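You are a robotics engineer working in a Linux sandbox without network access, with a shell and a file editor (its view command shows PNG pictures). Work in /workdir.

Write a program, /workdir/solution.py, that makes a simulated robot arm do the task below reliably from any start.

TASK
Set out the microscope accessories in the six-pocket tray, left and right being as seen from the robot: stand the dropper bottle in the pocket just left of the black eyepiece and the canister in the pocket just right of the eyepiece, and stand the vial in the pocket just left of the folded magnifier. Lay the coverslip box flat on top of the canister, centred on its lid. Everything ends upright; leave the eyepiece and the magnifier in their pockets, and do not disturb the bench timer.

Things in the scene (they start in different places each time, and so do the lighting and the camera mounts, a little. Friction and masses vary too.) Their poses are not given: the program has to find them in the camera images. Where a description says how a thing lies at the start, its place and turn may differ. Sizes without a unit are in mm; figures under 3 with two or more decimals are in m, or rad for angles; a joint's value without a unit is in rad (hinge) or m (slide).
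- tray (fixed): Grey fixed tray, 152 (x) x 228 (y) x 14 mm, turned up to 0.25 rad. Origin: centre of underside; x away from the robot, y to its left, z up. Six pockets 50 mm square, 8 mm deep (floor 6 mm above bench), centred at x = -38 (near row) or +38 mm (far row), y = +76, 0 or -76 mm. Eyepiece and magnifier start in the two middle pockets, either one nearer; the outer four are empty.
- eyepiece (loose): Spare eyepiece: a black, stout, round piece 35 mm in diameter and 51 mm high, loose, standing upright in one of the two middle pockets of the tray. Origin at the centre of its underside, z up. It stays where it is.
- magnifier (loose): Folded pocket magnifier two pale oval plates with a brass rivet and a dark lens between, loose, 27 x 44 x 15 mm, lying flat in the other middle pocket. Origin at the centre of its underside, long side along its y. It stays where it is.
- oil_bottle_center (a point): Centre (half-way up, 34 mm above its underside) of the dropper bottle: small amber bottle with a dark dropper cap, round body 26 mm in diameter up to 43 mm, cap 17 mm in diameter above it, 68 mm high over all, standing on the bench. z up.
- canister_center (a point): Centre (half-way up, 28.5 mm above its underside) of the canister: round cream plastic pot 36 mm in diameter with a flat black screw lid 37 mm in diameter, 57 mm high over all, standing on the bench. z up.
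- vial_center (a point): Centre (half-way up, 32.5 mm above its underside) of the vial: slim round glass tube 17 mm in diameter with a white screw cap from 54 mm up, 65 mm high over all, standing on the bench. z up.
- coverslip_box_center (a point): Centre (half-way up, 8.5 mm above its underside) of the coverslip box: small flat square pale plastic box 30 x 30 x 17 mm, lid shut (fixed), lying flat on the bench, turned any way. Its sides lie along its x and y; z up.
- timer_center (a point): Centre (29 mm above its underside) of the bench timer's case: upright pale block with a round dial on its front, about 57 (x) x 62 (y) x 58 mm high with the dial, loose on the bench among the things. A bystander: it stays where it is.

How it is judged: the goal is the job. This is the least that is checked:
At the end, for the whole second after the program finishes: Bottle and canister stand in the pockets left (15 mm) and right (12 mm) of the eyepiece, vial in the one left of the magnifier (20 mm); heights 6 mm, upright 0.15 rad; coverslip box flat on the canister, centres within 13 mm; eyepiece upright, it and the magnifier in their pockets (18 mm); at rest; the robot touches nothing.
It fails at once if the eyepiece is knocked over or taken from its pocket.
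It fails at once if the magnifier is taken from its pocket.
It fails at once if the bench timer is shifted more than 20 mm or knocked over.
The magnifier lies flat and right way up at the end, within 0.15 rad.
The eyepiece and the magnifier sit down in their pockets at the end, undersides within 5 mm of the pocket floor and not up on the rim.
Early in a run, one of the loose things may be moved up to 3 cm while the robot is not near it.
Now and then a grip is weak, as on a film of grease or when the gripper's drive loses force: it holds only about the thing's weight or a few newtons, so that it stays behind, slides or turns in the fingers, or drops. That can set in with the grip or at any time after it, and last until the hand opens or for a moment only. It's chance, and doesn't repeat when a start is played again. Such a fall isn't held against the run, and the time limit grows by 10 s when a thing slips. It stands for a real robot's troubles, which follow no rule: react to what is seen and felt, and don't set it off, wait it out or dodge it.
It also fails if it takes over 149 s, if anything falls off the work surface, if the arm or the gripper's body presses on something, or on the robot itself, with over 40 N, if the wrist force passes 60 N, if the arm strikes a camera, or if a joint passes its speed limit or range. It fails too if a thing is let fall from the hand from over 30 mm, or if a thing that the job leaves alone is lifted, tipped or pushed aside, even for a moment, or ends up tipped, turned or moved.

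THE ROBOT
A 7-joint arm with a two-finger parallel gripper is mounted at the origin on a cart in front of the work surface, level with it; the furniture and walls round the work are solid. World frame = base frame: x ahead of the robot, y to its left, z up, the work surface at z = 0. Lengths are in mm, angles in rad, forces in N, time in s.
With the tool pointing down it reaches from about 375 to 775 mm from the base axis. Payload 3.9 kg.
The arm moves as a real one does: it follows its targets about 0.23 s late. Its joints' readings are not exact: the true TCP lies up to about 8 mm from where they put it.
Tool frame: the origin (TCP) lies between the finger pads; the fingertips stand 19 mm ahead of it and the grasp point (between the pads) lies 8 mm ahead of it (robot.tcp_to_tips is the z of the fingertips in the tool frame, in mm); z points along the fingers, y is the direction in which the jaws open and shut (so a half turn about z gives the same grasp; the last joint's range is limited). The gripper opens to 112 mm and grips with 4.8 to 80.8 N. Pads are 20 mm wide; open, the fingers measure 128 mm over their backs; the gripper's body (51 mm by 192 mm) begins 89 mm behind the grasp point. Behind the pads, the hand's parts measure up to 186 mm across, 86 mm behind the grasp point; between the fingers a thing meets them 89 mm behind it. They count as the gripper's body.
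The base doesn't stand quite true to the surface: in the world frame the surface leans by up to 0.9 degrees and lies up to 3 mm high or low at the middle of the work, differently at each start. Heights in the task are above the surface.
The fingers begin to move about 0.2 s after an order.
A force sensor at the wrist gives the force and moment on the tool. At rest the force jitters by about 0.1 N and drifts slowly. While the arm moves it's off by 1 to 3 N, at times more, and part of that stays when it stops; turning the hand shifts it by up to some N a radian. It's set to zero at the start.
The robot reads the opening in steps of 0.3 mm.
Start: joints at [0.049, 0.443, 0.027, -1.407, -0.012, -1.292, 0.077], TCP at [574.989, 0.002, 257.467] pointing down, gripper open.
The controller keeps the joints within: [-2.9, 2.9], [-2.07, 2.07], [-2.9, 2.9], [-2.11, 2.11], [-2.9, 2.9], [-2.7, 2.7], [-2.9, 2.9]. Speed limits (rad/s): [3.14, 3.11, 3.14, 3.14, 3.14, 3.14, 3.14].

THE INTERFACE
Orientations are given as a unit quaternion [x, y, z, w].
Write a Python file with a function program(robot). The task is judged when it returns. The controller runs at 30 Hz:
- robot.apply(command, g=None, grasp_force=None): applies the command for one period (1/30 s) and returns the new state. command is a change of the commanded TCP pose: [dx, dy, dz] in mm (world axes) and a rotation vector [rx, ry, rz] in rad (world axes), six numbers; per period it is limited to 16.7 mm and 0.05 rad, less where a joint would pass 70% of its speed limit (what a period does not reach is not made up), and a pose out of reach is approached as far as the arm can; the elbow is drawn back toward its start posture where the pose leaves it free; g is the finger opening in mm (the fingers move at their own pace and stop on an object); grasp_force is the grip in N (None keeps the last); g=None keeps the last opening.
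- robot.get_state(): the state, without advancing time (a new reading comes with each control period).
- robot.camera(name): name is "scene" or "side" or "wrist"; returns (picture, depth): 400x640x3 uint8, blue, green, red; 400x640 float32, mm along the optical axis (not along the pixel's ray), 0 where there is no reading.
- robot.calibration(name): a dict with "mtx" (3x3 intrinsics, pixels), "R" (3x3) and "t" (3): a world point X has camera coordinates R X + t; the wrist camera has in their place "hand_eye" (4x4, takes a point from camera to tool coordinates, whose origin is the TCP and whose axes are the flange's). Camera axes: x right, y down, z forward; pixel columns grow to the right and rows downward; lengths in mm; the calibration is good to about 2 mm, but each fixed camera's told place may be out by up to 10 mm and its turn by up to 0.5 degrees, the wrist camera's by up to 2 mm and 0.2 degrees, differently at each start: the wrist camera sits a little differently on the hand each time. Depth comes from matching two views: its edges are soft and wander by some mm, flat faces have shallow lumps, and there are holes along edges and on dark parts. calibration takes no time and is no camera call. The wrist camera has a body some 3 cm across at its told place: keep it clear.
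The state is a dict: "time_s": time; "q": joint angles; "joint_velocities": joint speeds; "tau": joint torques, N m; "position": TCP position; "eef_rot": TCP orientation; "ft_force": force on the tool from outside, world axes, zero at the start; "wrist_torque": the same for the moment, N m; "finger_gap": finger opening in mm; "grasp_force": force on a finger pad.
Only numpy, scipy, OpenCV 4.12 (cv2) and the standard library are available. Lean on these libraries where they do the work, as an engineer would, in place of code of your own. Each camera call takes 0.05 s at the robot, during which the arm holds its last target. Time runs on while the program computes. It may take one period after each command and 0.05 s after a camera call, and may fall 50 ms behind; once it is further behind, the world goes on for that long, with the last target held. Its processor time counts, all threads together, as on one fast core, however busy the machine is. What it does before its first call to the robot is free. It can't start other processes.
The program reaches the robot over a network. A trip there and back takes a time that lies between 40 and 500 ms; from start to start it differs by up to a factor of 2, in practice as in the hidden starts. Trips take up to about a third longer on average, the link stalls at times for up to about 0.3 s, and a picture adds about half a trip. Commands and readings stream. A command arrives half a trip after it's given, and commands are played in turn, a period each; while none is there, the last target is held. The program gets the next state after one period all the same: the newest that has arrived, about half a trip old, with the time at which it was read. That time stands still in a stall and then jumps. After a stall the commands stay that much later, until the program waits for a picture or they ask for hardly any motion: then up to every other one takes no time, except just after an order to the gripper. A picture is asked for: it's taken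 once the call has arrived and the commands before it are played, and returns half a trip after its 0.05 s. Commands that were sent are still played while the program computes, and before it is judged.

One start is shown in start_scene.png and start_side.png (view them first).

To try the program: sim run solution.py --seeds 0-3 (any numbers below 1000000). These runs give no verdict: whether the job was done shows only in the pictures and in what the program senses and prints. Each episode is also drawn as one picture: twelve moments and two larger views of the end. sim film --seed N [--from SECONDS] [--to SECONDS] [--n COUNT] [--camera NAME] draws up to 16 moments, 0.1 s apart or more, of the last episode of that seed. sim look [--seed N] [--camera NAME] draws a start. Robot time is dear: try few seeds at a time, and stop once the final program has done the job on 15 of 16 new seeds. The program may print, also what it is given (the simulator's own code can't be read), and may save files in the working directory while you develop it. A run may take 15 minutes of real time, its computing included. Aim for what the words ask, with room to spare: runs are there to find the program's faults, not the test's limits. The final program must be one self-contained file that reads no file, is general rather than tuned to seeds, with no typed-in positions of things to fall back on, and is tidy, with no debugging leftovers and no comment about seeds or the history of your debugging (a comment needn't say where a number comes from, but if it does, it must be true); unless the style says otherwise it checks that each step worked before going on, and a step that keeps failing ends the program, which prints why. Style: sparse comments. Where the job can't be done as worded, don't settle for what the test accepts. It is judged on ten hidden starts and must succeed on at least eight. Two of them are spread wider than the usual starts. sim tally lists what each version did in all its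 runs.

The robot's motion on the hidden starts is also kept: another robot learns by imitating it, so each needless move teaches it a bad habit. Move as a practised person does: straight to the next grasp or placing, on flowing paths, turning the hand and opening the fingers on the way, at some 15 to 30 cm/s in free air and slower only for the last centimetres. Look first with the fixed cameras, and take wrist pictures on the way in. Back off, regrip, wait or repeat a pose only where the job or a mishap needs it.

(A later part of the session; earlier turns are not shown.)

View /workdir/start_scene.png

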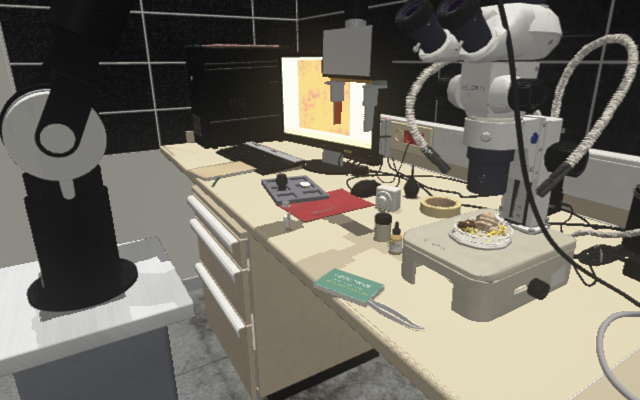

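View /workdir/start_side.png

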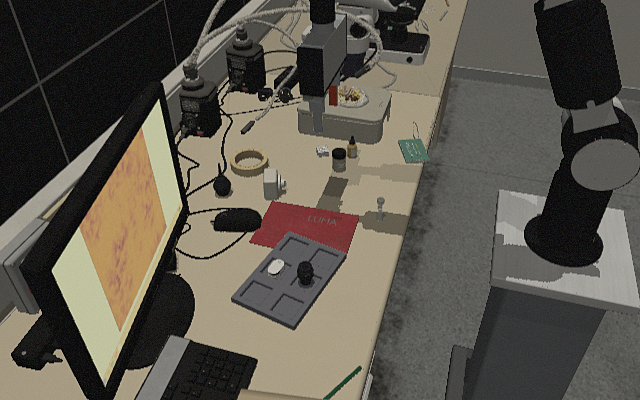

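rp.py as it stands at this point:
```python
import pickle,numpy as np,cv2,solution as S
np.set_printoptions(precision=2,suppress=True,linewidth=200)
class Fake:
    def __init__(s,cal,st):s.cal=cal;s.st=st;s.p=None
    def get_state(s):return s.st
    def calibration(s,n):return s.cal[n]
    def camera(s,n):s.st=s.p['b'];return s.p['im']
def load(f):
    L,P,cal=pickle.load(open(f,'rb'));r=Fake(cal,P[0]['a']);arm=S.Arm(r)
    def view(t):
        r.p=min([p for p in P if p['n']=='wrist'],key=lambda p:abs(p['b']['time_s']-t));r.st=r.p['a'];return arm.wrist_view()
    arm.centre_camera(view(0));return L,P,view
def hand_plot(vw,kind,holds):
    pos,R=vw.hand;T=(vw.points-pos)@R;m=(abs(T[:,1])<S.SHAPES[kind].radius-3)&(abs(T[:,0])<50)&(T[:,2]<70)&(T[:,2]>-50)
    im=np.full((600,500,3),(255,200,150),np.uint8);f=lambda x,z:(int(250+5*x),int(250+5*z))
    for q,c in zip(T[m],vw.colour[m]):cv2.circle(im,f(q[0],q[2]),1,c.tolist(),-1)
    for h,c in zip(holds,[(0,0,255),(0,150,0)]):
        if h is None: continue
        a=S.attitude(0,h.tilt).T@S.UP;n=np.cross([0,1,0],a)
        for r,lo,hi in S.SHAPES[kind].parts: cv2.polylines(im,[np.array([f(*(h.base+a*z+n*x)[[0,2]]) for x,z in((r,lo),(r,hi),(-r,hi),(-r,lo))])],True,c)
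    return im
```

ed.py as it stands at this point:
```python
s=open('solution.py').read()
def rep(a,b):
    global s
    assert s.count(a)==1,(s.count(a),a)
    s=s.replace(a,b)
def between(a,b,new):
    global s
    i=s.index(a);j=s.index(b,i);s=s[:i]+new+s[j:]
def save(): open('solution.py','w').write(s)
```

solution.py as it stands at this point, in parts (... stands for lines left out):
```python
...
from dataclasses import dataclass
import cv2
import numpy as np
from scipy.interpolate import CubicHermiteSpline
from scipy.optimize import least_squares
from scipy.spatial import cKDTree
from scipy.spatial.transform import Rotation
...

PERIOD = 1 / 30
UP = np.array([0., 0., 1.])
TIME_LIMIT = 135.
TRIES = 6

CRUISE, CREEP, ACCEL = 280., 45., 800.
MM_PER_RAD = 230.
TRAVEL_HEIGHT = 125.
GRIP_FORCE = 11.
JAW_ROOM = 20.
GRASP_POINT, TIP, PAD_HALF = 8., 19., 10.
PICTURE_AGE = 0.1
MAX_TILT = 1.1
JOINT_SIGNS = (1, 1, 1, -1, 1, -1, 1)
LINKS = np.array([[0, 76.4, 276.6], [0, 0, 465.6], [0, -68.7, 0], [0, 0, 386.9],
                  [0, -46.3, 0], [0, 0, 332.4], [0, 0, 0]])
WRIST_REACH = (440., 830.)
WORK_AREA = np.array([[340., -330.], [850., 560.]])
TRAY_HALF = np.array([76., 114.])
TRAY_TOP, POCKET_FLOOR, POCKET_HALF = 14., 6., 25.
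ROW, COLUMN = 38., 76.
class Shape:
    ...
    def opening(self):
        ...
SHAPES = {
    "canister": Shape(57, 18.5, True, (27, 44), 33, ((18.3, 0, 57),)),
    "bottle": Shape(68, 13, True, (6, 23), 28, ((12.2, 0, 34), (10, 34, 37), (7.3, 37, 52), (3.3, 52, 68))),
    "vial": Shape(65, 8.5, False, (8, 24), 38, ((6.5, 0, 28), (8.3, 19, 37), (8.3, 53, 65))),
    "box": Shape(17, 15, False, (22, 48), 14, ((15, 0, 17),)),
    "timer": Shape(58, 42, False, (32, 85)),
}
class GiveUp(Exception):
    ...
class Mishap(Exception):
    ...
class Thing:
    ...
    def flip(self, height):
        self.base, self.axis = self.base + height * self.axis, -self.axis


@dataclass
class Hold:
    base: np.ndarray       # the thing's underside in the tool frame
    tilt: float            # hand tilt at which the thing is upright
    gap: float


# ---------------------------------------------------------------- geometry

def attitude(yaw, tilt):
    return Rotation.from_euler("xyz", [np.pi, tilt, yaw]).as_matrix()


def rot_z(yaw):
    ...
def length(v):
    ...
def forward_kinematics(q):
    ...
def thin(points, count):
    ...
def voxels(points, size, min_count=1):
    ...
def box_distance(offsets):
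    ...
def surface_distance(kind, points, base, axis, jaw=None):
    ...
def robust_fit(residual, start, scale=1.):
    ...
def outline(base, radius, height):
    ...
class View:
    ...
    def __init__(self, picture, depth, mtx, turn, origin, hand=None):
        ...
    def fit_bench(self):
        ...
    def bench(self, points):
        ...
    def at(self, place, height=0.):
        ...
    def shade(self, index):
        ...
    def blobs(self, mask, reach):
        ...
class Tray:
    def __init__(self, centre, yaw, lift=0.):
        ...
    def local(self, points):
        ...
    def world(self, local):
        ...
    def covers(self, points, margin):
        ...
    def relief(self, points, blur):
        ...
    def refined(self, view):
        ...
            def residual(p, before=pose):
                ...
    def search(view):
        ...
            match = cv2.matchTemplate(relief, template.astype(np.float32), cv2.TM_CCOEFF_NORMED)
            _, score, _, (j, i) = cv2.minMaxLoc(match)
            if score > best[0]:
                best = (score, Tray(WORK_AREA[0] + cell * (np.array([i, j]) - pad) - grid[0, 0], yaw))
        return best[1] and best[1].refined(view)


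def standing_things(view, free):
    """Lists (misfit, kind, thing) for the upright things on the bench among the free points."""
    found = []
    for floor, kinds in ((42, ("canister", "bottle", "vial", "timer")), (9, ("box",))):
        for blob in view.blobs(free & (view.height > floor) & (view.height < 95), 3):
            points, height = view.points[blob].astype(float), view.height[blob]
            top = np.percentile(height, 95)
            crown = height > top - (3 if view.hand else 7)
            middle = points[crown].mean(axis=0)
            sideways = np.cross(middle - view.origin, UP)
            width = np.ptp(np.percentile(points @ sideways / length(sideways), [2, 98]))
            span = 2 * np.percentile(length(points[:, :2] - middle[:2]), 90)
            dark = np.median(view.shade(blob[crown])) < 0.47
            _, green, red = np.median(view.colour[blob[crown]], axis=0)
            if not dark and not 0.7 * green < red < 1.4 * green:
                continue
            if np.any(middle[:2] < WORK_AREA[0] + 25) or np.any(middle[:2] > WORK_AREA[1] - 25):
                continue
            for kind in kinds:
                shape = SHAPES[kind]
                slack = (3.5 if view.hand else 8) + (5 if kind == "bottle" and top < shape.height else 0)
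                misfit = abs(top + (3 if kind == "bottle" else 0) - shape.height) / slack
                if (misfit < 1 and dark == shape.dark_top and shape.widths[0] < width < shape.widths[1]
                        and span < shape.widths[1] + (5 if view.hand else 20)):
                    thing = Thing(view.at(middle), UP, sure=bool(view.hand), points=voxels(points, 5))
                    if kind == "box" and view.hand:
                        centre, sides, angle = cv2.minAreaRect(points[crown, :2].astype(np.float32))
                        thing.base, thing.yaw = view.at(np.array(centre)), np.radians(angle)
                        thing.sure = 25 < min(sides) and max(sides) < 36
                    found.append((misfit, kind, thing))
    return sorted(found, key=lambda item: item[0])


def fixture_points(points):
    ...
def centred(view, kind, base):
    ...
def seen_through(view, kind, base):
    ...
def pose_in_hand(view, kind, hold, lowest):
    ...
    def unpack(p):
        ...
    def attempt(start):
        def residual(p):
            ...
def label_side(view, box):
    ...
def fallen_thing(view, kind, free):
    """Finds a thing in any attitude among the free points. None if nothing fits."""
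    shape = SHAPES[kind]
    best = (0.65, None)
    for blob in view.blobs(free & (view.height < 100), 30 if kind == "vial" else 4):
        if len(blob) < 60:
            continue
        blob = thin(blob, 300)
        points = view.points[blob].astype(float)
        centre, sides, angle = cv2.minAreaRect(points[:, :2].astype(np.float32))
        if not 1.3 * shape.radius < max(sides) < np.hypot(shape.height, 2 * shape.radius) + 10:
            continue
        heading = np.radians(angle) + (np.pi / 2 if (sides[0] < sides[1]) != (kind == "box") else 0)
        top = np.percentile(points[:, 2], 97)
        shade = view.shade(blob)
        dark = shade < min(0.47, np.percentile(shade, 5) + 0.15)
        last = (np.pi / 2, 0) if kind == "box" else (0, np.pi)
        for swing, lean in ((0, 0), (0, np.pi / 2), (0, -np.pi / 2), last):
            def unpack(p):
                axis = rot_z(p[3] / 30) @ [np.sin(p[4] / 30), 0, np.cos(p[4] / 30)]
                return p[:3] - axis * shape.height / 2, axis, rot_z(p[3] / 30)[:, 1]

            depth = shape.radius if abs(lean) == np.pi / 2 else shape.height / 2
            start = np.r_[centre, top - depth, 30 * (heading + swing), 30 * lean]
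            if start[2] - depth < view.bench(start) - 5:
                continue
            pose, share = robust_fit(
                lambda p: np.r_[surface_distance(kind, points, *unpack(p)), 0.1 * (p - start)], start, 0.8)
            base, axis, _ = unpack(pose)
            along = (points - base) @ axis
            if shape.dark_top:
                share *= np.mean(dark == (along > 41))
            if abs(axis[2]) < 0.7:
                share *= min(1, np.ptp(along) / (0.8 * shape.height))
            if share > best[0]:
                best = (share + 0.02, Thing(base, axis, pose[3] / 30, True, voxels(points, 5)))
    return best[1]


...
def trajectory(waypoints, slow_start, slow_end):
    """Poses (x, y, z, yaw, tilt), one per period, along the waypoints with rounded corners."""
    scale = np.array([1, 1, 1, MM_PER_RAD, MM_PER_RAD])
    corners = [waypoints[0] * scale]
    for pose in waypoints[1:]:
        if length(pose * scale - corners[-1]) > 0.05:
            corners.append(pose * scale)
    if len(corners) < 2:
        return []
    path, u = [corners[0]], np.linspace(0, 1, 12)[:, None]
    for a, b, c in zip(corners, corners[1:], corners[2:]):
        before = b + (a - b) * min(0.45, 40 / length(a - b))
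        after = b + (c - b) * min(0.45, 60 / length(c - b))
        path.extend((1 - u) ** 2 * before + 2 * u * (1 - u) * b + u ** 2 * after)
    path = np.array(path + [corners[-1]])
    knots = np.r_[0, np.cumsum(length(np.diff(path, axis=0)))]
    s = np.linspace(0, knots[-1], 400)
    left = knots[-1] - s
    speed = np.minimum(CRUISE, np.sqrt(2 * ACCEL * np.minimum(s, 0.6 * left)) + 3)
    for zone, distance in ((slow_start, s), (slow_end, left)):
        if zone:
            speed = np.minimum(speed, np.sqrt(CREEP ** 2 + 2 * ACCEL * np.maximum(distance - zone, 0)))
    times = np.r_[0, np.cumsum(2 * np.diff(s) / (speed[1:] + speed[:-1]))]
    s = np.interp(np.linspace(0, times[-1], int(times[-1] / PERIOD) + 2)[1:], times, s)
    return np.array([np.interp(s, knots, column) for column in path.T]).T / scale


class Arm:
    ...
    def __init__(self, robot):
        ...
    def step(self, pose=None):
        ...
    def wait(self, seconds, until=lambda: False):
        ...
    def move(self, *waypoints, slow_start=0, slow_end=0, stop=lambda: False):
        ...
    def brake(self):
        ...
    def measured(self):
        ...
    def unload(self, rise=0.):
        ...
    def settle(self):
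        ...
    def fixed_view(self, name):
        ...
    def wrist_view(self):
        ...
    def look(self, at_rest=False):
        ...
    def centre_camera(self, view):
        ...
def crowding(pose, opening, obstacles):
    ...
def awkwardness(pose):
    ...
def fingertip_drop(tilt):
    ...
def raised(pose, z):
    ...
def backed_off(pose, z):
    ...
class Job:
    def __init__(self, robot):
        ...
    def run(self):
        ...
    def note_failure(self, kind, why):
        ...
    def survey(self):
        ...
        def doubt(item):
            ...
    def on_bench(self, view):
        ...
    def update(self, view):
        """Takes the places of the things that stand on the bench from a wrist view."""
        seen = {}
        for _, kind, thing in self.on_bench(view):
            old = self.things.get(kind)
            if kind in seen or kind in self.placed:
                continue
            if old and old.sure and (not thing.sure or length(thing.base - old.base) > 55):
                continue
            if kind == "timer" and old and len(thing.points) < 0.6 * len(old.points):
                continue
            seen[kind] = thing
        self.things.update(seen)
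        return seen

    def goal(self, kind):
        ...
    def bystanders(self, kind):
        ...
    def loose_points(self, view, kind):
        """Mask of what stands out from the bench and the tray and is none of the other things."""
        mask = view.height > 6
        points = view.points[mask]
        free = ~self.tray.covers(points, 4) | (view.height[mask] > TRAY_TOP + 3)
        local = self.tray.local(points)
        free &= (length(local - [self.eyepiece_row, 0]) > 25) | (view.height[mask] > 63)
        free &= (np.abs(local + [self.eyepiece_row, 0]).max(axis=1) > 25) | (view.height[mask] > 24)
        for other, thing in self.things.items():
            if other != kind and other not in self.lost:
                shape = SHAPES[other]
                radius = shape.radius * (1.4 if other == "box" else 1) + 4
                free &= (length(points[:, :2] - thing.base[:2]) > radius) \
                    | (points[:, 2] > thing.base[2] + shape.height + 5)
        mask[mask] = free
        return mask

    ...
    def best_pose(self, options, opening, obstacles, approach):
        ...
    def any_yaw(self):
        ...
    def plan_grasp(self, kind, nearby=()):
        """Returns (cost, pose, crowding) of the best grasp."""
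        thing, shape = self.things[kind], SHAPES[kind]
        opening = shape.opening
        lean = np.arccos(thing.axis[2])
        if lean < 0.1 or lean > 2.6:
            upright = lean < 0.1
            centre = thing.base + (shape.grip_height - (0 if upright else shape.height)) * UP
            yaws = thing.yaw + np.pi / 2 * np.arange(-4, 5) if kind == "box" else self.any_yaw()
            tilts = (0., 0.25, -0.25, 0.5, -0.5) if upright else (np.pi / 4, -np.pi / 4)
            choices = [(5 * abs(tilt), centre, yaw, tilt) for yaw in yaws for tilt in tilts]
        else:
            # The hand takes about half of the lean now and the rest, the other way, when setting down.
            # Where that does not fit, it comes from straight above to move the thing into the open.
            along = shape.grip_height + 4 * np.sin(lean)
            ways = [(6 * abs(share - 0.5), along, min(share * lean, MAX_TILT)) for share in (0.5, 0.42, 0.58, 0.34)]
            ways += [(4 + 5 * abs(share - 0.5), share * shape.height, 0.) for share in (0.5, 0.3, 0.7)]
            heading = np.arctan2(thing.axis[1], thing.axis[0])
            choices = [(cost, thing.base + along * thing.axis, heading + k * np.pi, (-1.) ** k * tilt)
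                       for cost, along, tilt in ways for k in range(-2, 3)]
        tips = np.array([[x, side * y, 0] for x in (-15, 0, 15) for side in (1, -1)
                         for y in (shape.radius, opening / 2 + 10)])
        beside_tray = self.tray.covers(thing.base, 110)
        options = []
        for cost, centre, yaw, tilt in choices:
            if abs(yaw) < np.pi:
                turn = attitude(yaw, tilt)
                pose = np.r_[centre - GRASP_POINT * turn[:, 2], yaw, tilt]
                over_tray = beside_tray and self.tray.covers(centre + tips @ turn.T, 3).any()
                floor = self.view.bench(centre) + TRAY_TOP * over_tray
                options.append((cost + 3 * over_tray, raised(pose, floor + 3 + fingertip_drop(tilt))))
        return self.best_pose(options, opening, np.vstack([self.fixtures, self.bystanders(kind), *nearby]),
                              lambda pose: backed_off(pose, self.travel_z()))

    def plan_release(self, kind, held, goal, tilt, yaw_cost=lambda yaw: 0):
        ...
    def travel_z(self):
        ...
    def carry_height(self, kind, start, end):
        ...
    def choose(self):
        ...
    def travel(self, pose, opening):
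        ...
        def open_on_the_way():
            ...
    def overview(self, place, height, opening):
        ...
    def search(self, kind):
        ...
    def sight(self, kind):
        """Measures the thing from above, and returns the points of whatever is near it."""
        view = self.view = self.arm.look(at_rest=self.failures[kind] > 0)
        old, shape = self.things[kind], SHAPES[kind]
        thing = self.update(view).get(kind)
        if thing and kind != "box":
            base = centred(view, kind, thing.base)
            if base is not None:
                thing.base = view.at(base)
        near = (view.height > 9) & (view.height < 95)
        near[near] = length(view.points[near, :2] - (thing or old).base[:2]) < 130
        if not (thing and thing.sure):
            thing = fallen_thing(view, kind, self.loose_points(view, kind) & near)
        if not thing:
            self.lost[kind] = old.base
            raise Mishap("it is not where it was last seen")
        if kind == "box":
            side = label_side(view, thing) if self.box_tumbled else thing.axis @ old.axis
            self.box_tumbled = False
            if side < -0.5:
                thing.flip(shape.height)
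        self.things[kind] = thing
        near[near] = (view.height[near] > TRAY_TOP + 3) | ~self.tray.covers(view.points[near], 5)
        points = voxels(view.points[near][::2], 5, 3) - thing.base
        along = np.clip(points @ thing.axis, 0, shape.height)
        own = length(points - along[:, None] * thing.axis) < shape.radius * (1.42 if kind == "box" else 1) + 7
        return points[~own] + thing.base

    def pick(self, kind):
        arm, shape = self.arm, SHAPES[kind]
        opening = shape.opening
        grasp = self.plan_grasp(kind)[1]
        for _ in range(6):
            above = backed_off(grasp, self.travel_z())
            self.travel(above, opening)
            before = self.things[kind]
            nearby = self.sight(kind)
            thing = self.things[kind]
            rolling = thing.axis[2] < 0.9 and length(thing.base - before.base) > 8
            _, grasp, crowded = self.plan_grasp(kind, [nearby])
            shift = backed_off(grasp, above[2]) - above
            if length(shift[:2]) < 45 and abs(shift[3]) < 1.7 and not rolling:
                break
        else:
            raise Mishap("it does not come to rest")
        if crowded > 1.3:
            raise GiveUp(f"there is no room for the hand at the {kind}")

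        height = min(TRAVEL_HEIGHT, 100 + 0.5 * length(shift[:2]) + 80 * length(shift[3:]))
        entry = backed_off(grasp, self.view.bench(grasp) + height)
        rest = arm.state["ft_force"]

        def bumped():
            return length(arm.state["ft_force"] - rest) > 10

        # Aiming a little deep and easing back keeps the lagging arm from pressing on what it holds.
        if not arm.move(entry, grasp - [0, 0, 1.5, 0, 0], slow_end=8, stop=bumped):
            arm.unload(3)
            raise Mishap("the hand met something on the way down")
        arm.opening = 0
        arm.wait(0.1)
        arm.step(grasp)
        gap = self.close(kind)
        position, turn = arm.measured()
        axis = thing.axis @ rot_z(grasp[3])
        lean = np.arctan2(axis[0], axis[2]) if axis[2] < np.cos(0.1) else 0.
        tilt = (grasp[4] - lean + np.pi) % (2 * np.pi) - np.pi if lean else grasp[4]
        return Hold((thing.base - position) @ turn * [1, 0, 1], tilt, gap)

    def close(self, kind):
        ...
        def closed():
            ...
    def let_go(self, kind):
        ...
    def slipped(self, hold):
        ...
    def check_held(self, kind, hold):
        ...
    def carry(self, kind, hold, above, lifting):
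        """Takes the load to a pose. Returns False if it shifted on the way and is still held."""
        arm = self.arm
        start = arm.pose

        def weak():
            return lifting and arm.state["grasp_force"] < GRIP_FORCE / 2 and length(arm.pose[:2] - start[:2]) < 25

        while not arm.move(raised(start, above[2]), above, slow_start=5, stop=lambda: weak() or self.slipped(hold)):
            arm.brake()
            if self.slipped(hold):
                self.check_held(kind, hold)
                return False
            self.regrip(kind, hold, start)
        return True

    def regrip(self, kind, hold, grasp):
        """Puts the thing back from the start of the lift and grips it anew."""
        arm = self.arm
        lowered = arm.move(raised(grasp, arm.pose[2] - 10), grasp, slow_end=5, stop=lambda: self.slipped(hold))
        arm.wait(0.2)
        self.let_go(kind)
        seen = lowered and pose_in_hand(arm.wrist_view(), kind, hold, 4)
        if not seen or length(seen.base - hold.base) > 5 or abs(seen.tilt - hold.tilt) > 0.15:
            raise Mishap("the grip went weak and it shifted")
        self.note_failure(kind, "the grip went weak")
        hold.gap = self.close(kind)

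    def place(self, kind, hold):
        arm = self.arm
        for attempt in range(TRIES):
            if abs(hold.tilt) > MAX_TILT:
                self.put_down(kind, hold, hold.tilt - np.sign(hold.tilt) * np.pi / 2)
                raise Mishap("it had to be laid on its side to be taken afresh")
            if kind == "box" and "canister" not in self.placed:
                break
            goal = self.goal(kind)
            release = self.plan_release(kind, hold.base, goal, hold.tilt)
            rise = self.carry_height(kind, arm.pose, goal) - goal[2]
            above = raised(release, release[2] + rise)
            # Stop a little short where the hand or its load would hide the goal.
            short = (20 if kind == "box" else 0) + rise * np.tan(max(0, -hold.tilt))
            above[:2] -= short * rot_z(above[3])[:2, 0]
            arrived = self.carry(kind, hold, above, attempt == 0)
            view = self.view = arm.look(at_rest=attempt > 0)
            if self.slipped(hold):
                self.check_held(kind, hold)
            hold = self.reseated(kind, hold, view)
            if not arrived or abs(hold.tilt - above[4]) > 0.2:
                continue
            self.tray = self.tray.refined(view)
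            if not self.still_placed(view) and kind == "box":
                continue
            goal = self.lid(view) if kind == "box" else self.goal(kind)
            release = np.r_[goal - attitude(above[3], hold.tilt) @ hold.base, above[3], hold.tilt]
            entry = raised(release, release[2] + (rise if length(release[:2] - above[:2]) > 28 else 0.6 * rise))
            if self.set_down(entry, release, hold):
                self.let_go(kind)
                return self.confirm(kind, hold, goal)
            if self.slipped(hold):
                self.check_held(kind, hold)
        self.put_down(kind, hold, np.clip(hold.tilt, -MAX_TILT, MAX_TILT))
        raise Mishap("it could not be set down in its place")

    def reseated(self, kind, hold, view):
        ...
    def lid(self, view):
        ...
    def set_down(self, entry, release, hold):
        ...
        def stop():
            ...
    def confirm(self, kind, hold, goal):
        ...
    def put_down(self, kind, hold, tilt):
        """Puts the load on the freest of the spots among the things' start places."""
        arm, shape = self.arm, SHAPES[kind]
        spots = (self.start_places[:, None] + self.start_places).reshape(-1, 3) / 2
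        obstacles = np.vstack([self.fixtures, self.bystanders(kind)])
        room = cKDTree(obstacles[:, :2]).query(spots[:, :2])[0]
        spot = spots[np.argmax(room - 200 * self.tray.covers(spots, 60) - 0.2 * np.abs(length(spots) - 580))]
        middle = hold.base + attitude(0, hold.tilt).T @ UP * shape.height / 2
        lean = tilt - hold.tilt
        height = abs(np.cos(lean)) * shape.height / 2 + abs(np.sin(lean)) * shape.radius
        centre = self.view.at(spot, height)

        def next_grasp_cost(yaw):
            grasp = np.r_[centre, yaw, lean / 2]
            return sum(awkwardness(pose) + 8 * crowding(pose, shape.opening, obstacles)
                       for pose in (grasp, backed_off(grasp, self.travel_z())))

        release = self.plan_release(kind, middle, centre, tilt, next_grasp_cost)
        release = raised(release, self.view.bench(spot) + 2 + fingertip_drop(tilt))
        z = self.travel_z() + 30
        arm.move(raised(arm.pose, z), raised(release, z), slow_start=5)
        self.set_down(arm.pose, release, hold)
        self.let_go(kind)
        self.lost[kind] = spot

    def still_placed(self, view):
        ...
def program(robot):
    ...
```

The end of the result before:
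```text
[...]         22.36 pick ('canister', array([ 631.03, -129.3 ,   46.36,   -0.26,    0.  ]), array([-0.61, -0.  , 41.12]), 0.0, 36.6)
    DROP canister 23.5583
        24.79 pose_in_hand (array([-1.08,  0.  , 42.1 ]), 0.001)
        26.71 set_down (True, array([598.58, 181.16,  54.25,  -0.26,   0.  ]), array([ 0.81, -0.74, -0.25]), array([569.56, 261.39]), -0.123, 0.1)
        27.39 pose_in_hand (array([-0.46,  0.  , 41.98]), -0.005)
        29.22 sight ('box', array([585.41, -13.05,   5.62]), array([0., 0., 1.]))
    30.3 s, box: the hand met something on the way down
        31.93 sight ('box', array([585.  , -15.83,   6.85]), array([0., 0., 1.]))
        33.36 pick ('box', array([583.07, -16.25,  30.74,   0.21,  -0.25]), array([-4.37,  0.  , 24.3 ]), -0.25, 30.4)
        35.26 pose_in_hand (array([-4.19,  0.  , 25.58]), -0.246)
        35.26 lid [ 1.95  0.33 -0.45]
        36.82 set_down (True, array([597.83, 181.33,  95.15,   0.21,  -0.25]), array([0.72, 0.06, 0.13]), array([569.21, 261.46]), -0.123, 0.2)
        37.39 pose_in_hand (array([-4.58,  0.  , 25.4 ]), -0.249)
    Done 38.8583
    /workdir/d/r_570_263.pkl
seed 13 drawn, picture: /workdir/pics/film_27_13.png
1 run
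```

```bash
cd /workdir; python3 - <<'E'
from rp import *
L,P,view=load('d/r_570_263.pkl')
for l in L:
    if 29.1<l['time_s']<31: print(round(l['time_s'],2),l['cmd'],l['position'],l['ft_force'],round(l['finger_gap'],1))
ims=[min(P,key=lambda p:abs(p['b']['time_s']-t))['im'][0][:300] for t in(29.2,31.9)]
L,P,view=load('d/r_554_212.pkl');ims+=[P[-2]['im'][0][:300],P[-1]['im'][0][:300]]
vw=view(29.9);m=(vw.height>6)&(S.length(vw.points[:,:2]-[534,63])<55)
im=np.zeros((300,1280,3),np.uint8)
for q,h in zip(vw.points[m],vw.height[m]):
    cv2.circle(im,(int(300-(q[1]-63)*4),int(150-(q[0]-534)*4)),1,(0,int(h*8),255-int(h*8)),-1);cv2.circle(im,(int(900-(q[1]-63)*4),int(250-h*4)),1,(255,255,255),-1)
cv2.imwrite('pics/h.png',np.vstack([np.hstack(ims[:2]),np.hstack(ims[2:]),im]))
E
```

View /workdir/pics/h.png

```text
29.26 [585.05 -17.43 131.98   0.17   0.  ] [586.04 -13.96 133.4 ] [ 0.14 -0.09 -0.22] 50.1
29.29 [584.38 -17.47 131.95   0.17  -0.  ] [585.94 -14.54 133.25] [ 0.26 -0.26 -0.33] 50.1
29.32 [583.33 -17.53 131.89   0.17  -0.01] [585.86 -15.04 133.13] [ 0.14 -0.16 -0.26] 50.1
29.36 [581.91 -17.61 131.82   0.17  -0.02] [585.81 -15.47 133.04] [ 0.07 -0.07 -0.37] 50.1
29.39 [580.11 -17.71 131.72   0.17  -0.03] [585.77 -15.82 132.95] [ 0.35 -0.11 -0.19] 50.1
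29.43 [577.94 -17.84 131.61   0.17  -0.05] [585.77 -16.09 132.85] [ 0.42  0.08 -0.03] 50.1
29.46 [575.41 -17.98 131.48   0.18  -0.07] [585.75 -16.26 132.67] [0.49 0.13 0.06] 50.1
29.49 [572.51 -18.14 131.33   0.18  -0.09] [585.64 -16.33 132.43] [ 0.55 -0.15  0.06] 50.1
29.52 [569.29 -18.32 130.95   0.19  -0.12] [585.38 -16.3  132.14] [ 0.55 -0.34 -0.01] 50.1
29.56 [566.26 -18.41 128.65   0.19  -0.15] [584.9  -16.2  131.84] [ 0.87 -0.66 -0.09] 50.1
29.59 [564.45 -18.29 122.97   0.2   -0.18] [584.16 -15.68 131.52] [0.67 0.02 0.41] 50.1
29.62 [564.27 -17.99 115.07   0.21  -0.21] [583.08 -14.98 131.2 ] [0.75 0.03 0.37] 50.1
29.66 [565.15 -17.6  106.35   0.21  -0.23] [581.67 -14.5  130.9 ] [ 0.9   0.17 -0.2 ] 50.1
29.69 [566.68 -17.17  97.63   0.21  -0.24] [579.98 -14.3  130.57] [ 0.82 -0.09  0.55] 50.1
29.73 [568.45 -16.75  89.4    0.21  -0.25] [578.09 -14.22 130.05] [ 0.65 -0.03  1.22] 50.1
29.76 [570.27 -16.34  81.7    0.21  -0.25] [576.15 -14.19 129.02] [-0.03  0.27  2.11] 50.1
29.79 [572.04 -15.96  74.52   0.21  -0.25] [574.32 -14.18 127.2 ] [-1.05  0.17  1.98] 50.1
29.82 [573.68 -15.6   67.85   0.21  -0.25] [572.81 -14.18 124.37] [-0.83 -0.15  1.33] 50.1
29.86 [575.2  -15.27  61.69   0.21  -0.25] [571.75 -14.16 120.47] [-0.78  0.56  1.29] 50.1
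29.89 [576.58 -14.97  56.04   0.21  -0.25] [571.21 -14.09 115.58] [-0.39  0.43  0.88] 50.1
29.93 [577.85 -14.69  50.9    0.21  -0.25] [571.25 -13.97 110.79] [-1.32  0.11  1.28] 50.1
29.96 [578.99 -14.45  46.27   0.21  -0.25] [572.01 -13.81 105.94] [-0.68 -0.05  1.25] 50.1
29.99 [579.97 -14.23  42.26   0.21  -0.25] [573.17 -13.6  100.63] [-0.65  0.34  1.45] 50.1
30.02 [580.75 -14.06  39.09   0.21  -0.25] [574.43 -13.39  94.8 ] [-0.65  0.73  1.05] 50.1
30.05 [581.33 -13.94  36.75   0.21  -0.25] [575.35 -13.32  90.19] [-0.93  0.01  0.29] 50.1
30.09 [581.72 -13.85  35.16   0.21  -0.25] [576.78 -13.34  82.38] [-0.42 -0.13 -0.6 ] 50.1
30.12 [582.07 -13.78  33.73   0.21  -0.25] [577.85 -13.47  76.24] [ 0.11 -0.11 -1.27] 50.1
30.16 [582.42 -13.7   32.3    0.21  -0.25] [578.87 -13.66  70.4 ] [ 0.03 -0.09 -1.  ] 50.1
30.19 [582.77 -13.62  30.87   0.21  -0.25] [579.82 -13.9   64.99] [0.09 0.12 0.08] 50.1
30.23 [583.12 -13.55  29.46   0.21  -0.25] [580.63 -14.19  60.22] [-7.22  0.7  14.24] 49.9
30.26 [583.12 -13.55  40.71   0.21  -0.25] [581.45 -14.53  55.98] [-0.71  0.19 -0.32] 49.9
30.29 [583.12 -13.55  51.97   0.21  -0.25] [582.2  -14.91  52.13] [-0.53  0.02 -0.47] 49.9
30.32 [583.12 -13.55  63.22   0.21  -0.25] [582.65 -15.19  48.53] [0.25 0.07 0.02] 49.9
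30.35 [583.12 -13.55  63.88   0.21  -0.25] [582.81 -15.34  45.98] [-0.32 -0.27 -0.28] 49.9
30.39 [583.12 -13.55  65.31   0.21  -0.25] [582.64 -15.4   42.23] [ 0.66 -0.05 -1.44] 49.9
30.43 [583.12 -13.55  66.79   0.21  -0.25] [581.83 -15.3   40.38] [-0.76 -0.04 -2.42] 49.9
30.46 [583.12 -13.55  68.28   0.21  -0.25] [581.6  -15.18  40.37] [ 1.12 -0.5   0.56] 49.9
30.49 [583.12 -13.55  70.23   0.21  -0.25] [580.5  -15.01  41.02] [-0.64  0.08 -2.21] 50.1
30.52 [583.12 -13.55  73.05   0.21  -0.25] [579.6  -14.79  43.02] [-1.15  0.24 -2.23] 50.1
30.56 [583.12 -13.55  76.75   0.21  -0.25] [579.57 -14.6   46.19] [-0.1  -0.14 -1.02] 50.1
30.58 [583.12 -13.55  81.31   0.21  -0.25] [580.02 -14.47  49.01] [ 0.39  0.12 -0.75] 50.1
30.62 [583.12 -13.55  86.74   0.21  -0.25] [581.07 -14.27  53.91] [0.28 0.63 0.09] 50.1
30.66 [583.12 -13.55  93.05   0.21  -0.25] [581.82 -14.12  57.65] [0.14 0.6  0.31] 50.1
30.69 [583.12 -13.55 100.18   0.21  -0.25] [582.31 -13.98  61.15] [-0.21 -0.51 -0.13] 50.1
30.73 [582.93 -13.59 107.19   0.21  -0.25] [582.57 -13.85  64.49] [ 0.46 -0.24 -0.01] 50.1
30.76 [582.39 -13.71 113.65   0.21  -0.25] [582.65 -13.75  67.87] [ 0.37 -0.84 -0.4 ] 50.1
30.79 [581.34 -13.94 119.5    0.21  -0.25] [582.66 -13.68  71.5 ] [-0.11 -0.84 -0.74] 50.1
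30.82 [579.64 -14.31 124.62   0.21  -0.25] [582.64 -13.62  75.55] [ 0.2  -0.51 -1.43] 50.1
30.85 [576.9  -14.9  128.58   0.21  -0.25] [582.66 -13.6   78.93] [-0.19 -0.52 -1.19] 50.1
30.89 [573.13 -15.72 130.44   0.21  -0.25] [582.74 -13.59  85.21] [-0.23 -0.04 -1.43] 50.1
30.93 [569.41 -16.53 130.59   0.21  -0.25] [582.78 -13.6   90.68] [ 0.07  0.23 -0.82] 50.1
30.96 [566.2  -17.22 130.59   0.21  -0.25] [582.72 -13.64  96.39] [ 0.35  0.13 -0.39] 50.1
30.99 [563.52 -17.81 130.59   0.21  -0.25] [582.44 -13.73 102.15] [ 0.66 -0.01 -0.42] 50.1
```

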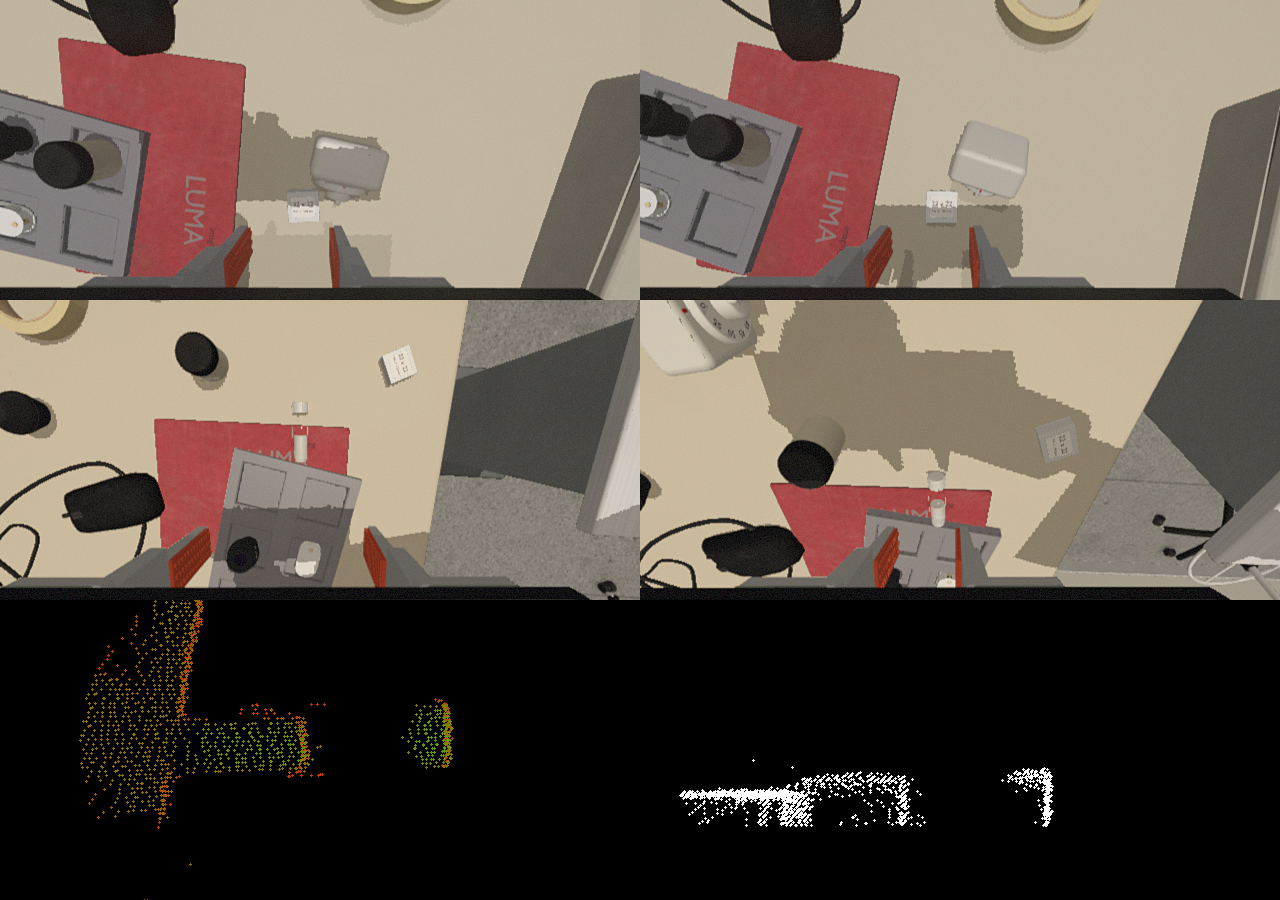

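```bash
cd /workdir; cat > tm.py <<'E'
from rp import *
import glob
A=[]
for f in sorted(glob.glob('d/r_*')):
    L,P,view=load(f)
    for p in P[2:]:
        if p['n']!='wrist':continue
        try: vw=view(p['b']['time_s'])
        except S.Mishap: continue
        for m,k,t in S.standing_things(vw,vw.height>9):
            if k!='timer':continue
            n=(S.length(vw.points[:,:2]-t.base[:2])<50)&(vw.height>4)&(vw.height<65);Q=np.c_[vw.points[n,:2],vw.height[n]].astype(np.float32)
            c,s,a=cv2.minAreaRect(Q[Q[:,2]>54,:2]);a=np.radians(a)+(np.pi/2 if s[0]>s[1] else 0)
            T=(Q-[*c,0])@S.rot_z(a)
            if (T[:,0]>23).sum()<(T[:,0]<-23).sum():T[:,:2]*=-1
            if 'r_570' in f or 'r_504' in f:print(f,p['b']['time_s'],np.round(c),np.round(sorted(s)),round(a,2),(T[:,0]>23).sum(),(T[:,0]<-23).sum())
            if 56<max(s)<66 and (T[:,0]>23).sum()>60:A.append(T[::3])
A=np.vstack(A);im=np.zeros((600,1800,3),np.uint8)
for k,(a,b,o) in enumerate(((0,1,300),(0,2,500),(1,2,500))):
    H=np.histogram2d(o-A[:,b]*6,300+A[:,a]*6,[np.arange(0,601,2)]*2)[0];im[:,600*k:600*k+600]=cv2.resize(np.clip(np.sqrt(H)*55,0,255),(600,600))[...,None]
    for x in range(-40,50,10):cv2.putText(im,'|%d'%x,(600*k+300+x*6,590),0,.4,(0,255,255))
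    for x in range(-40,70,10):cv2.putText(im,'_%d'%x,(600*k,o-x*6),0,.4,(0,255,255))
cv2.imwrite('pics/h.png',im)
L,P,view=load('d/r_570_263.pkl')
for p in P[2:]:
    vw=view(p['b']['time_s']);print(p['b']['time_s'],[(k,t.base[:2].round()) for m,k,t in S.standing_things(vw,vw.height>9) if k=='box'])
E
python3 tm.py
```

View /workdir/pics/h.png

```text
d/r_504_265.pkl 0.825 [533. -27.] [36. 56.] 0.27 53 0
d/r_504_265.pkl 21.05 [531. -33.] [35. 58.] 0.32 235 0
d/r_504_265.pkl 30.925 [533. -29.] [34. 57.] 0.29 263 6
d/r_504_265.pkl 34.325 [531. -25.] [37. 59.] 0.32 124 0
d/r_504_265.pkl 36.3417 [529. -25.] [39. 59.] 0.32 68 0
d/r_570_263.pkl 0.4333 [636. -45.] [32. 56.] 3.07 114 0
d/r_570_263.pkl 1.7917 [635. -46.] [33. 58.] 3.09 389 10
d/r_570_263.pkl 11.1917 [635. -50.] [34. 58.] 3.09 915 1
d/r_570_263.pkl 20.7583 [637. -49.] [31. 57.] 3.09 1 0
d/r_570_263.pkl 24.7917 [634. -44.] [33. 58.] 3.07 457 0
d/r_570_263.pkl 27.3917 [635. -16.] [ 6. 32.] 1.54 28 0
d/r_570_263.pkl 29.2167 [635. -45.] [33. 57.] 3.07 336 0
0.4333 [('box', array([572.,   7.]))]
1.7917 [('box', array([571.,   6.]))]
5.5 [('box', array([582., -11.]))]
8.2917 []
11.1917 [('box', array([585., -17.]))]
15.4833 []
17.85 []
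20.7583 [('box', array([630., 162.]))]
24.7917 [('box', array([584., -13.]))]
27.3917 []
29.2167 [('box', array([585., -13.]))]
31.9333 [('box', array([585., -16.]))]
35.2083 []
37.3917 []
38.8583 []
```

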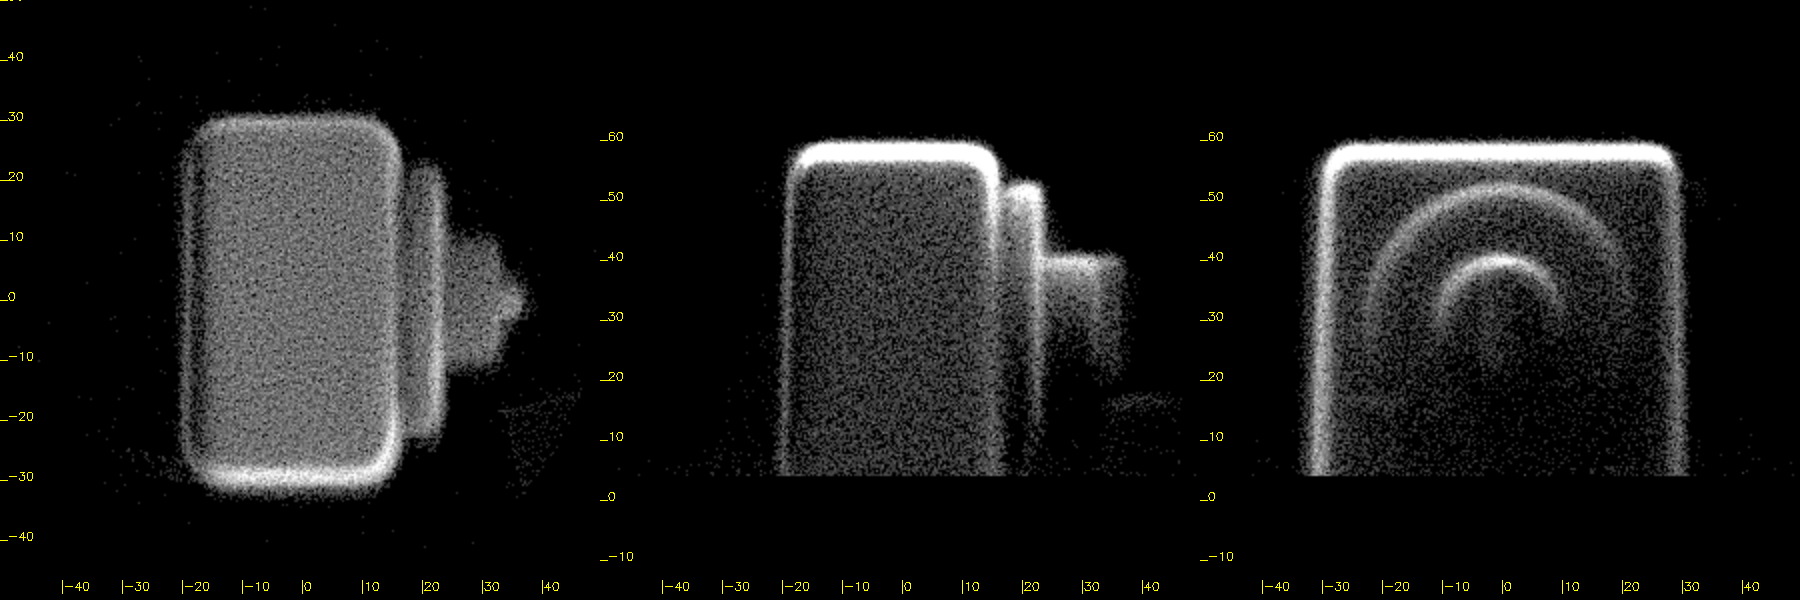

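```bash
cd /workdir; python3 - <<'E'
from ed import *
rep('''def standing_things(''','''def timer_points(view, centre, heading):
    """Points on the timer's case, dial and knob. An unseen dial is put on each side that may hide it."""
    turn = rot_z(heading)
    x, y, z = ((view.points[view.height > 22] - centre) @ turn).T
    votes = {side: np.sum((np.abs(side * x - 30) < 7) & (np.abs(y) < 14) & (z < 45)) for side in (1, -1)}
    sides = [side for side in votes if votes[side] > 0.3 * max(*votes.values(), 60)]
    sides = sides or [side for side in votes if side * (view.origin - centre) @ turn[:, 0] < 30]
    points = [[x, y, 58] for x in np.linspace(-19, 19, 8) for y in np.linspace(-31, 31, 12)]
    for x, radius in ((24, 23), (29, 11), (33, 11), (37, 6)):
        points += [[side * x, radius * np.cos(a), 29 + radius * np.sin(a)]
                   for side in sides for a in np.linspace(0, np.pi, 9)]
    return centre + np.array(points) @ turn.T


def standing_things(''')
rep("""    for floor, kinds in ((42, ("canister", "bottle", "vial", "timer")), (9, ("box",))):
        for blob in view.blobs(free & (view.height > floor) & (view.height < 95), 3):""","""    layers = (42, 95, ("canister", "bottle", "vial", "timer")), (9, 24 if view.hand else 95, ("box",))
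    for floor, ceiling, kinds in layers:
        for blob in view.blobs(free & (view.height > floor) & (view.height < ceiling), 3):""")
between("""                    if kind == "box" and view.hand:""","                    found.append","""                    if kind in ("box", "timer") and view.hand:
                        centre, sides, angle = cv2.minAreaRect(points[crown, :2].astype(np.float32))
                        thing.base = view.at(np.array(centre))
                        thing.yaw = np.radians(angle) + np.pi / 2 * (sides[0] > sides[1])
                        face = (30, 30) if kind == "box" else (34, 57)
                        thing.sure = np.abs(np.sort(sides) - face).max() < 5.5
                        if kind == "timer" and thing.sure:
                            thing.points = timer_points(view, thing.base, thing.yaw)
""")
rep("""            if kind == "timer" and old and len(thing.points) < 0.6 * len(old.points):
                continue
""","""            if kind == "timer" and old and not thing.sure:
                continue
""")
rep("""            if other != kind and other not in self.lost:
""","""            if other == "timer":
                free &= cKDTree(thing.points[:, :2]).query(points[:, :2], distance_upper_bound=6)[0] > 6
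            elif other != kind and other not in self.lost:
""")
rep("~self.tray.covers(points, 4) |","~self.tray.covers(points, 6) |")
rep("            base, axis, _ = unpack(pose)\n","            base, axis, jaw = unpack(pose)\n")
rep("""                share *= min(1, np.ptp(along) / (0.8 * shape.height))
""","""                share *= min(1, np.ptp(along) / (0.8 * shape.height))
            elif kind == "box":
                face = points[along > min(shape.height - 2, np.median(along))] @ np.c_[jaw, np.cross(jaw, axis)]
                share *= min(1, *np.ptp(np.percentile(face, [3, 97], axis=0), axis=0) / 24)
""")
rep("""            choices = [(5 * abs(tilt), centre, yaw, tilt) for yaw in yaws for tilt in tilts]
""","""            slides = (0, 6, -6) if kind == "box" else (0,)
            choices = [(5 * abs(tilt) + 0.1 * abs(slide), centre + slide * rot_z(yaw)[:, 0], yaw, tilt)
                       for yaw in yaws for tilt in tilts for slide in slides]
""")
between("        thing = self.update(view).get(kind)\n","        near = (view.height > 9)","""        if self.tray.covers(old.base, 70):
            self.tray = self.tray.refined(view)
        thing = self.update(view).get(kind)
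        if kind != "box" and (thing or old).axis[2] > 0.99:
            base = centred(view, kind, (thing or old).base)
            if base is not None:
                thing = Thing(base if self.tray.covers(base, 0) else view.at(base), UP, sure=True)
""")
rep("""            if length(shift[:2]) < 45 and abs(shift[3]) < 1.7 and not rolling:
                break
""","""            tight = crowded > 0.1
            if np.all(np.abs([length(shift[:2]), *shift[3:]]) < ((12, 0.3, 0.1) if tight else (45, 1.7, 0.1))) \\
                    and not rolling:
                break
""")
rep("""            raise Mishap("it does not come to rest")""","""            raise Mishap("the looks at it do not agree")""")
rep("grasp - [0, 0, 1.5, 0, 0], slow_end=8, stop","grasp - [0, 0, 1.5, 0, 0], slow_end=60 if tight else 8, stop")
rep("[1, 0, 1], tilt, gap)","[1, 0, 1], tilt, gap, tight)")
rep("""    gap: float
""","""    gap: float
    tight: bool = False    # taken from close beside something else
""")
between("        start = arm.pose\n\n        def weak","            arm.brake()\n            if self.slipped(hold):\n                self.check_held(kind, hold)\n                return False",'''        start = arm.pose
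        top = backed_off(start, above[2]) if lifting else raised(start, above[2])

        def trouble():
            weak = lifting and arm.state["grasp_force"] < GRIP_FORCE / 2 and arm.pose[2] < above[2] - 6
            return weak or self.slipped(hold)

        while not arm.move(top, above, slow_start=45 if hold.tight else 5, stop=trouble):
''')
rep("""        lowered = arm.move(raised(grasp, arm.pose[2] - 10), grasp, slow_end=5, stop=lambda: self.slipped(hold))
""","""        way = [backed_off(grasp, arm.pose[2] - 10), grasp] if arm.pose[2] > grasp[2] + 50 else [grasp]
        lowered = arm.move(*way, slow_end=45 if hold.tight else 5, stop=lambda: self.slipped(hold))
""")
rep("""            entry = raised(release, release[2] + (rise if""","""            release = raised(release, goal[2] + (0 if kind == "box" else TRAY_TOP - POCKET_FLOOR)
                             + 2 + fingertip_drop(hold.tilt))
            entry = raised(release, release[2] + (rise if""")
rep("""        for attempt in range(TRIES):
            if abs(hold.tilt)""","""        for attempt in range(4):
            if abs(hold.tilt)""")
rep("""        self.set_down(arm.pose, release, hold)
""","""        arm.settle()
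        self.set_down(arm.pose, release, hold)
""")
rep("scale = np.array([1, 1, 1, MM_PER_RAD, MM_PER_RAD])","scale = np.array([1, 1, 1, *MM_PER_RAD])")
rep("MM_PER_RAD = 230.","MM_PER_RAD = (230., 330.)   # how much a turn and a tilt of the hand count towards the speed")
save()
E
cat > t3.py <<'E'
from rp import *
import glob,time
def job_at(f,t):
    L,P,cal=pickle.load(open(f,'rb'));r=Fake(cal,P[0]['a']);it=iter(P[:3])
    cam=r.camera
    def c(n): r.p=next(it);return cam(n)
    r.camera=c;j=S.Job(r);j.survey();r.camera=cam
    r.p=min(P,key=lambda p:abs(p['b']['time_s']-t));r.st=r.p['a'];j.arm.pose=L[r.p['i']-1]['cmd'];j.arm.look=lambda at_rest=0:j.arm.wrist_view();return j
j=job_at('d/r_570_263.pkl',29.2)
for k in('vial','bottle','canister'):j.things.pop(k);j.placed.add(k)
t=time.time();n=j.sight('box');print(j.things['box'].base,j.things['box'].yaw,j.things['timer'].base,j.things['timer'].sure,len(j.things['timer'].points),j.plan_grasp('box',[n]),time.time()-t)
j=job_at('d/r_554_212.pkl',29.9);j.things['vial']=S.Thing(np.array([532,95,16.]),np.array([0,-1.,0]),sure=True);n=j.sight('vial');print(j.things['vial'].base,j.things['vial'].axis,j.plan_grasp('vial',[n]))
for f in sorted(glob.glob('d/r_*')):
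    L,P,view=load(f);out=[]
    for p in P[2:14]:
        vw=view(p['b']['time_s'])
        out+=[(k[0],len(t.points) if k=='timer' else '',int(t.sure)) for m,k,t in S.standing_things(vw,(vw.height>9)&(vw.points[:,1]<50)) if k in('timer','box')]
    print(f,' '.join('%s%s:%d'%o for o in out))
E
OMP_NUM_THREADS=1 python3 t3.py
```

```text
[585.41 -13.05   5.62] 1.7846691014323302 [635.34 -44.53   5.77] True 132 (np.float64(3.862961566470496), array([583.32,  -3.44,  30.14,  -1.36,  -0.5 ]), np.float64(0.00021905989191467465)) 0.1151132583618164
[534.3   90.61  17.52] [ 0.05 -1.   -0.01] (np.float64(1.5247016745215154), array([536.58,  44.57,  29.92,  -1.52,   0.54]), np.float64(0.0694309092122847))
d/r_484_296.pkl b:1 t132:1 t132:1 b:1 b:1 b:1 t107:0 b:0 b:1 t98:0 t115:0 t132:1 b:1 b:1
d/r_490_258.pkl b:1 t132:0 b:1 b:0 t132:1 t132:1 b:1
d/r_502_251.pkl b:1 t132:1 b:1 t100:0 b:1 t153:0 b:1 t181:0 t88:0 b:1
d/r_504_265.pkl b:1 t132:1 b:1 b:1 b:1 t132:1 b:1 t132:1 t132:1
d/r_524_314.pkl b:1 t132:1 b:1 t132:1 t166:0 b:1 b:1 t88:0
d/r_541_287.pkl b:1 b:1 b:0 t132:1 b:1 b:1 t132:1 b:0 b:1 b:1 b:1
d/r_552_213.pkl b:1 t132:1 t132:1 t132:1 t132:1 b:1 t132:1 b:0
d/r_554_173.pkl b:1 t132:1 b:1 t132:1 b:1 t152:0 t132:1 b:0 t197:0 b:0 b:1 t132:1 t132:1 b:0 t132:1 b:1 t132:1
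d/r_554_212.pkl b:1 t132:1 t132:1 b:1 t132:1 b:1 b:1 b:1 b:1 b:1 t134:0 b:1 b:1 b:1 b:1
d/r_555_172.pkl b:1 t132:1 b:1 t132:1 b:1 t144:0 t132:1 t132:1 t189:0 b:0 b:0 b:0 t132:1 t132:1 b:0 t132:1 t132:1
d/r_565_332.pkl b:1 t98:0 b:1 b:1 t132:1 b:1 t157:0 b:1
d/r_569_269.pkl b:1 t132:1 b:1 t132:1 b:1 b:1 t132:1 b:1 t59:0
d/r_570_263.pkl b:1 t132:1 b:1 t132:1 b:1 b:1 t132:1 t132:1 b:1 t132:1 b:1 t58:0 b:1 t132:1 b:1
d/r_580_351.pkl b:1 t140:0 b:1 b:1 b:1
d/r_581_347.pkl b:1 t132:1 t132:1 t132:1 b:1 t93:0 b:1 t132:1 b:1 b:1 t132:1
d/r_582_346.pkl b:1 t132:1 t132:1 t89:0 b:1 t132:0 b:1 t83:0 b:1 t132:1 b:1 b:1 t132:1
d/r_594_246.pkl t132:1 t143:0 t159:0 b:1 t132:1 t132:1 t132:1 b:1 t132:1
```

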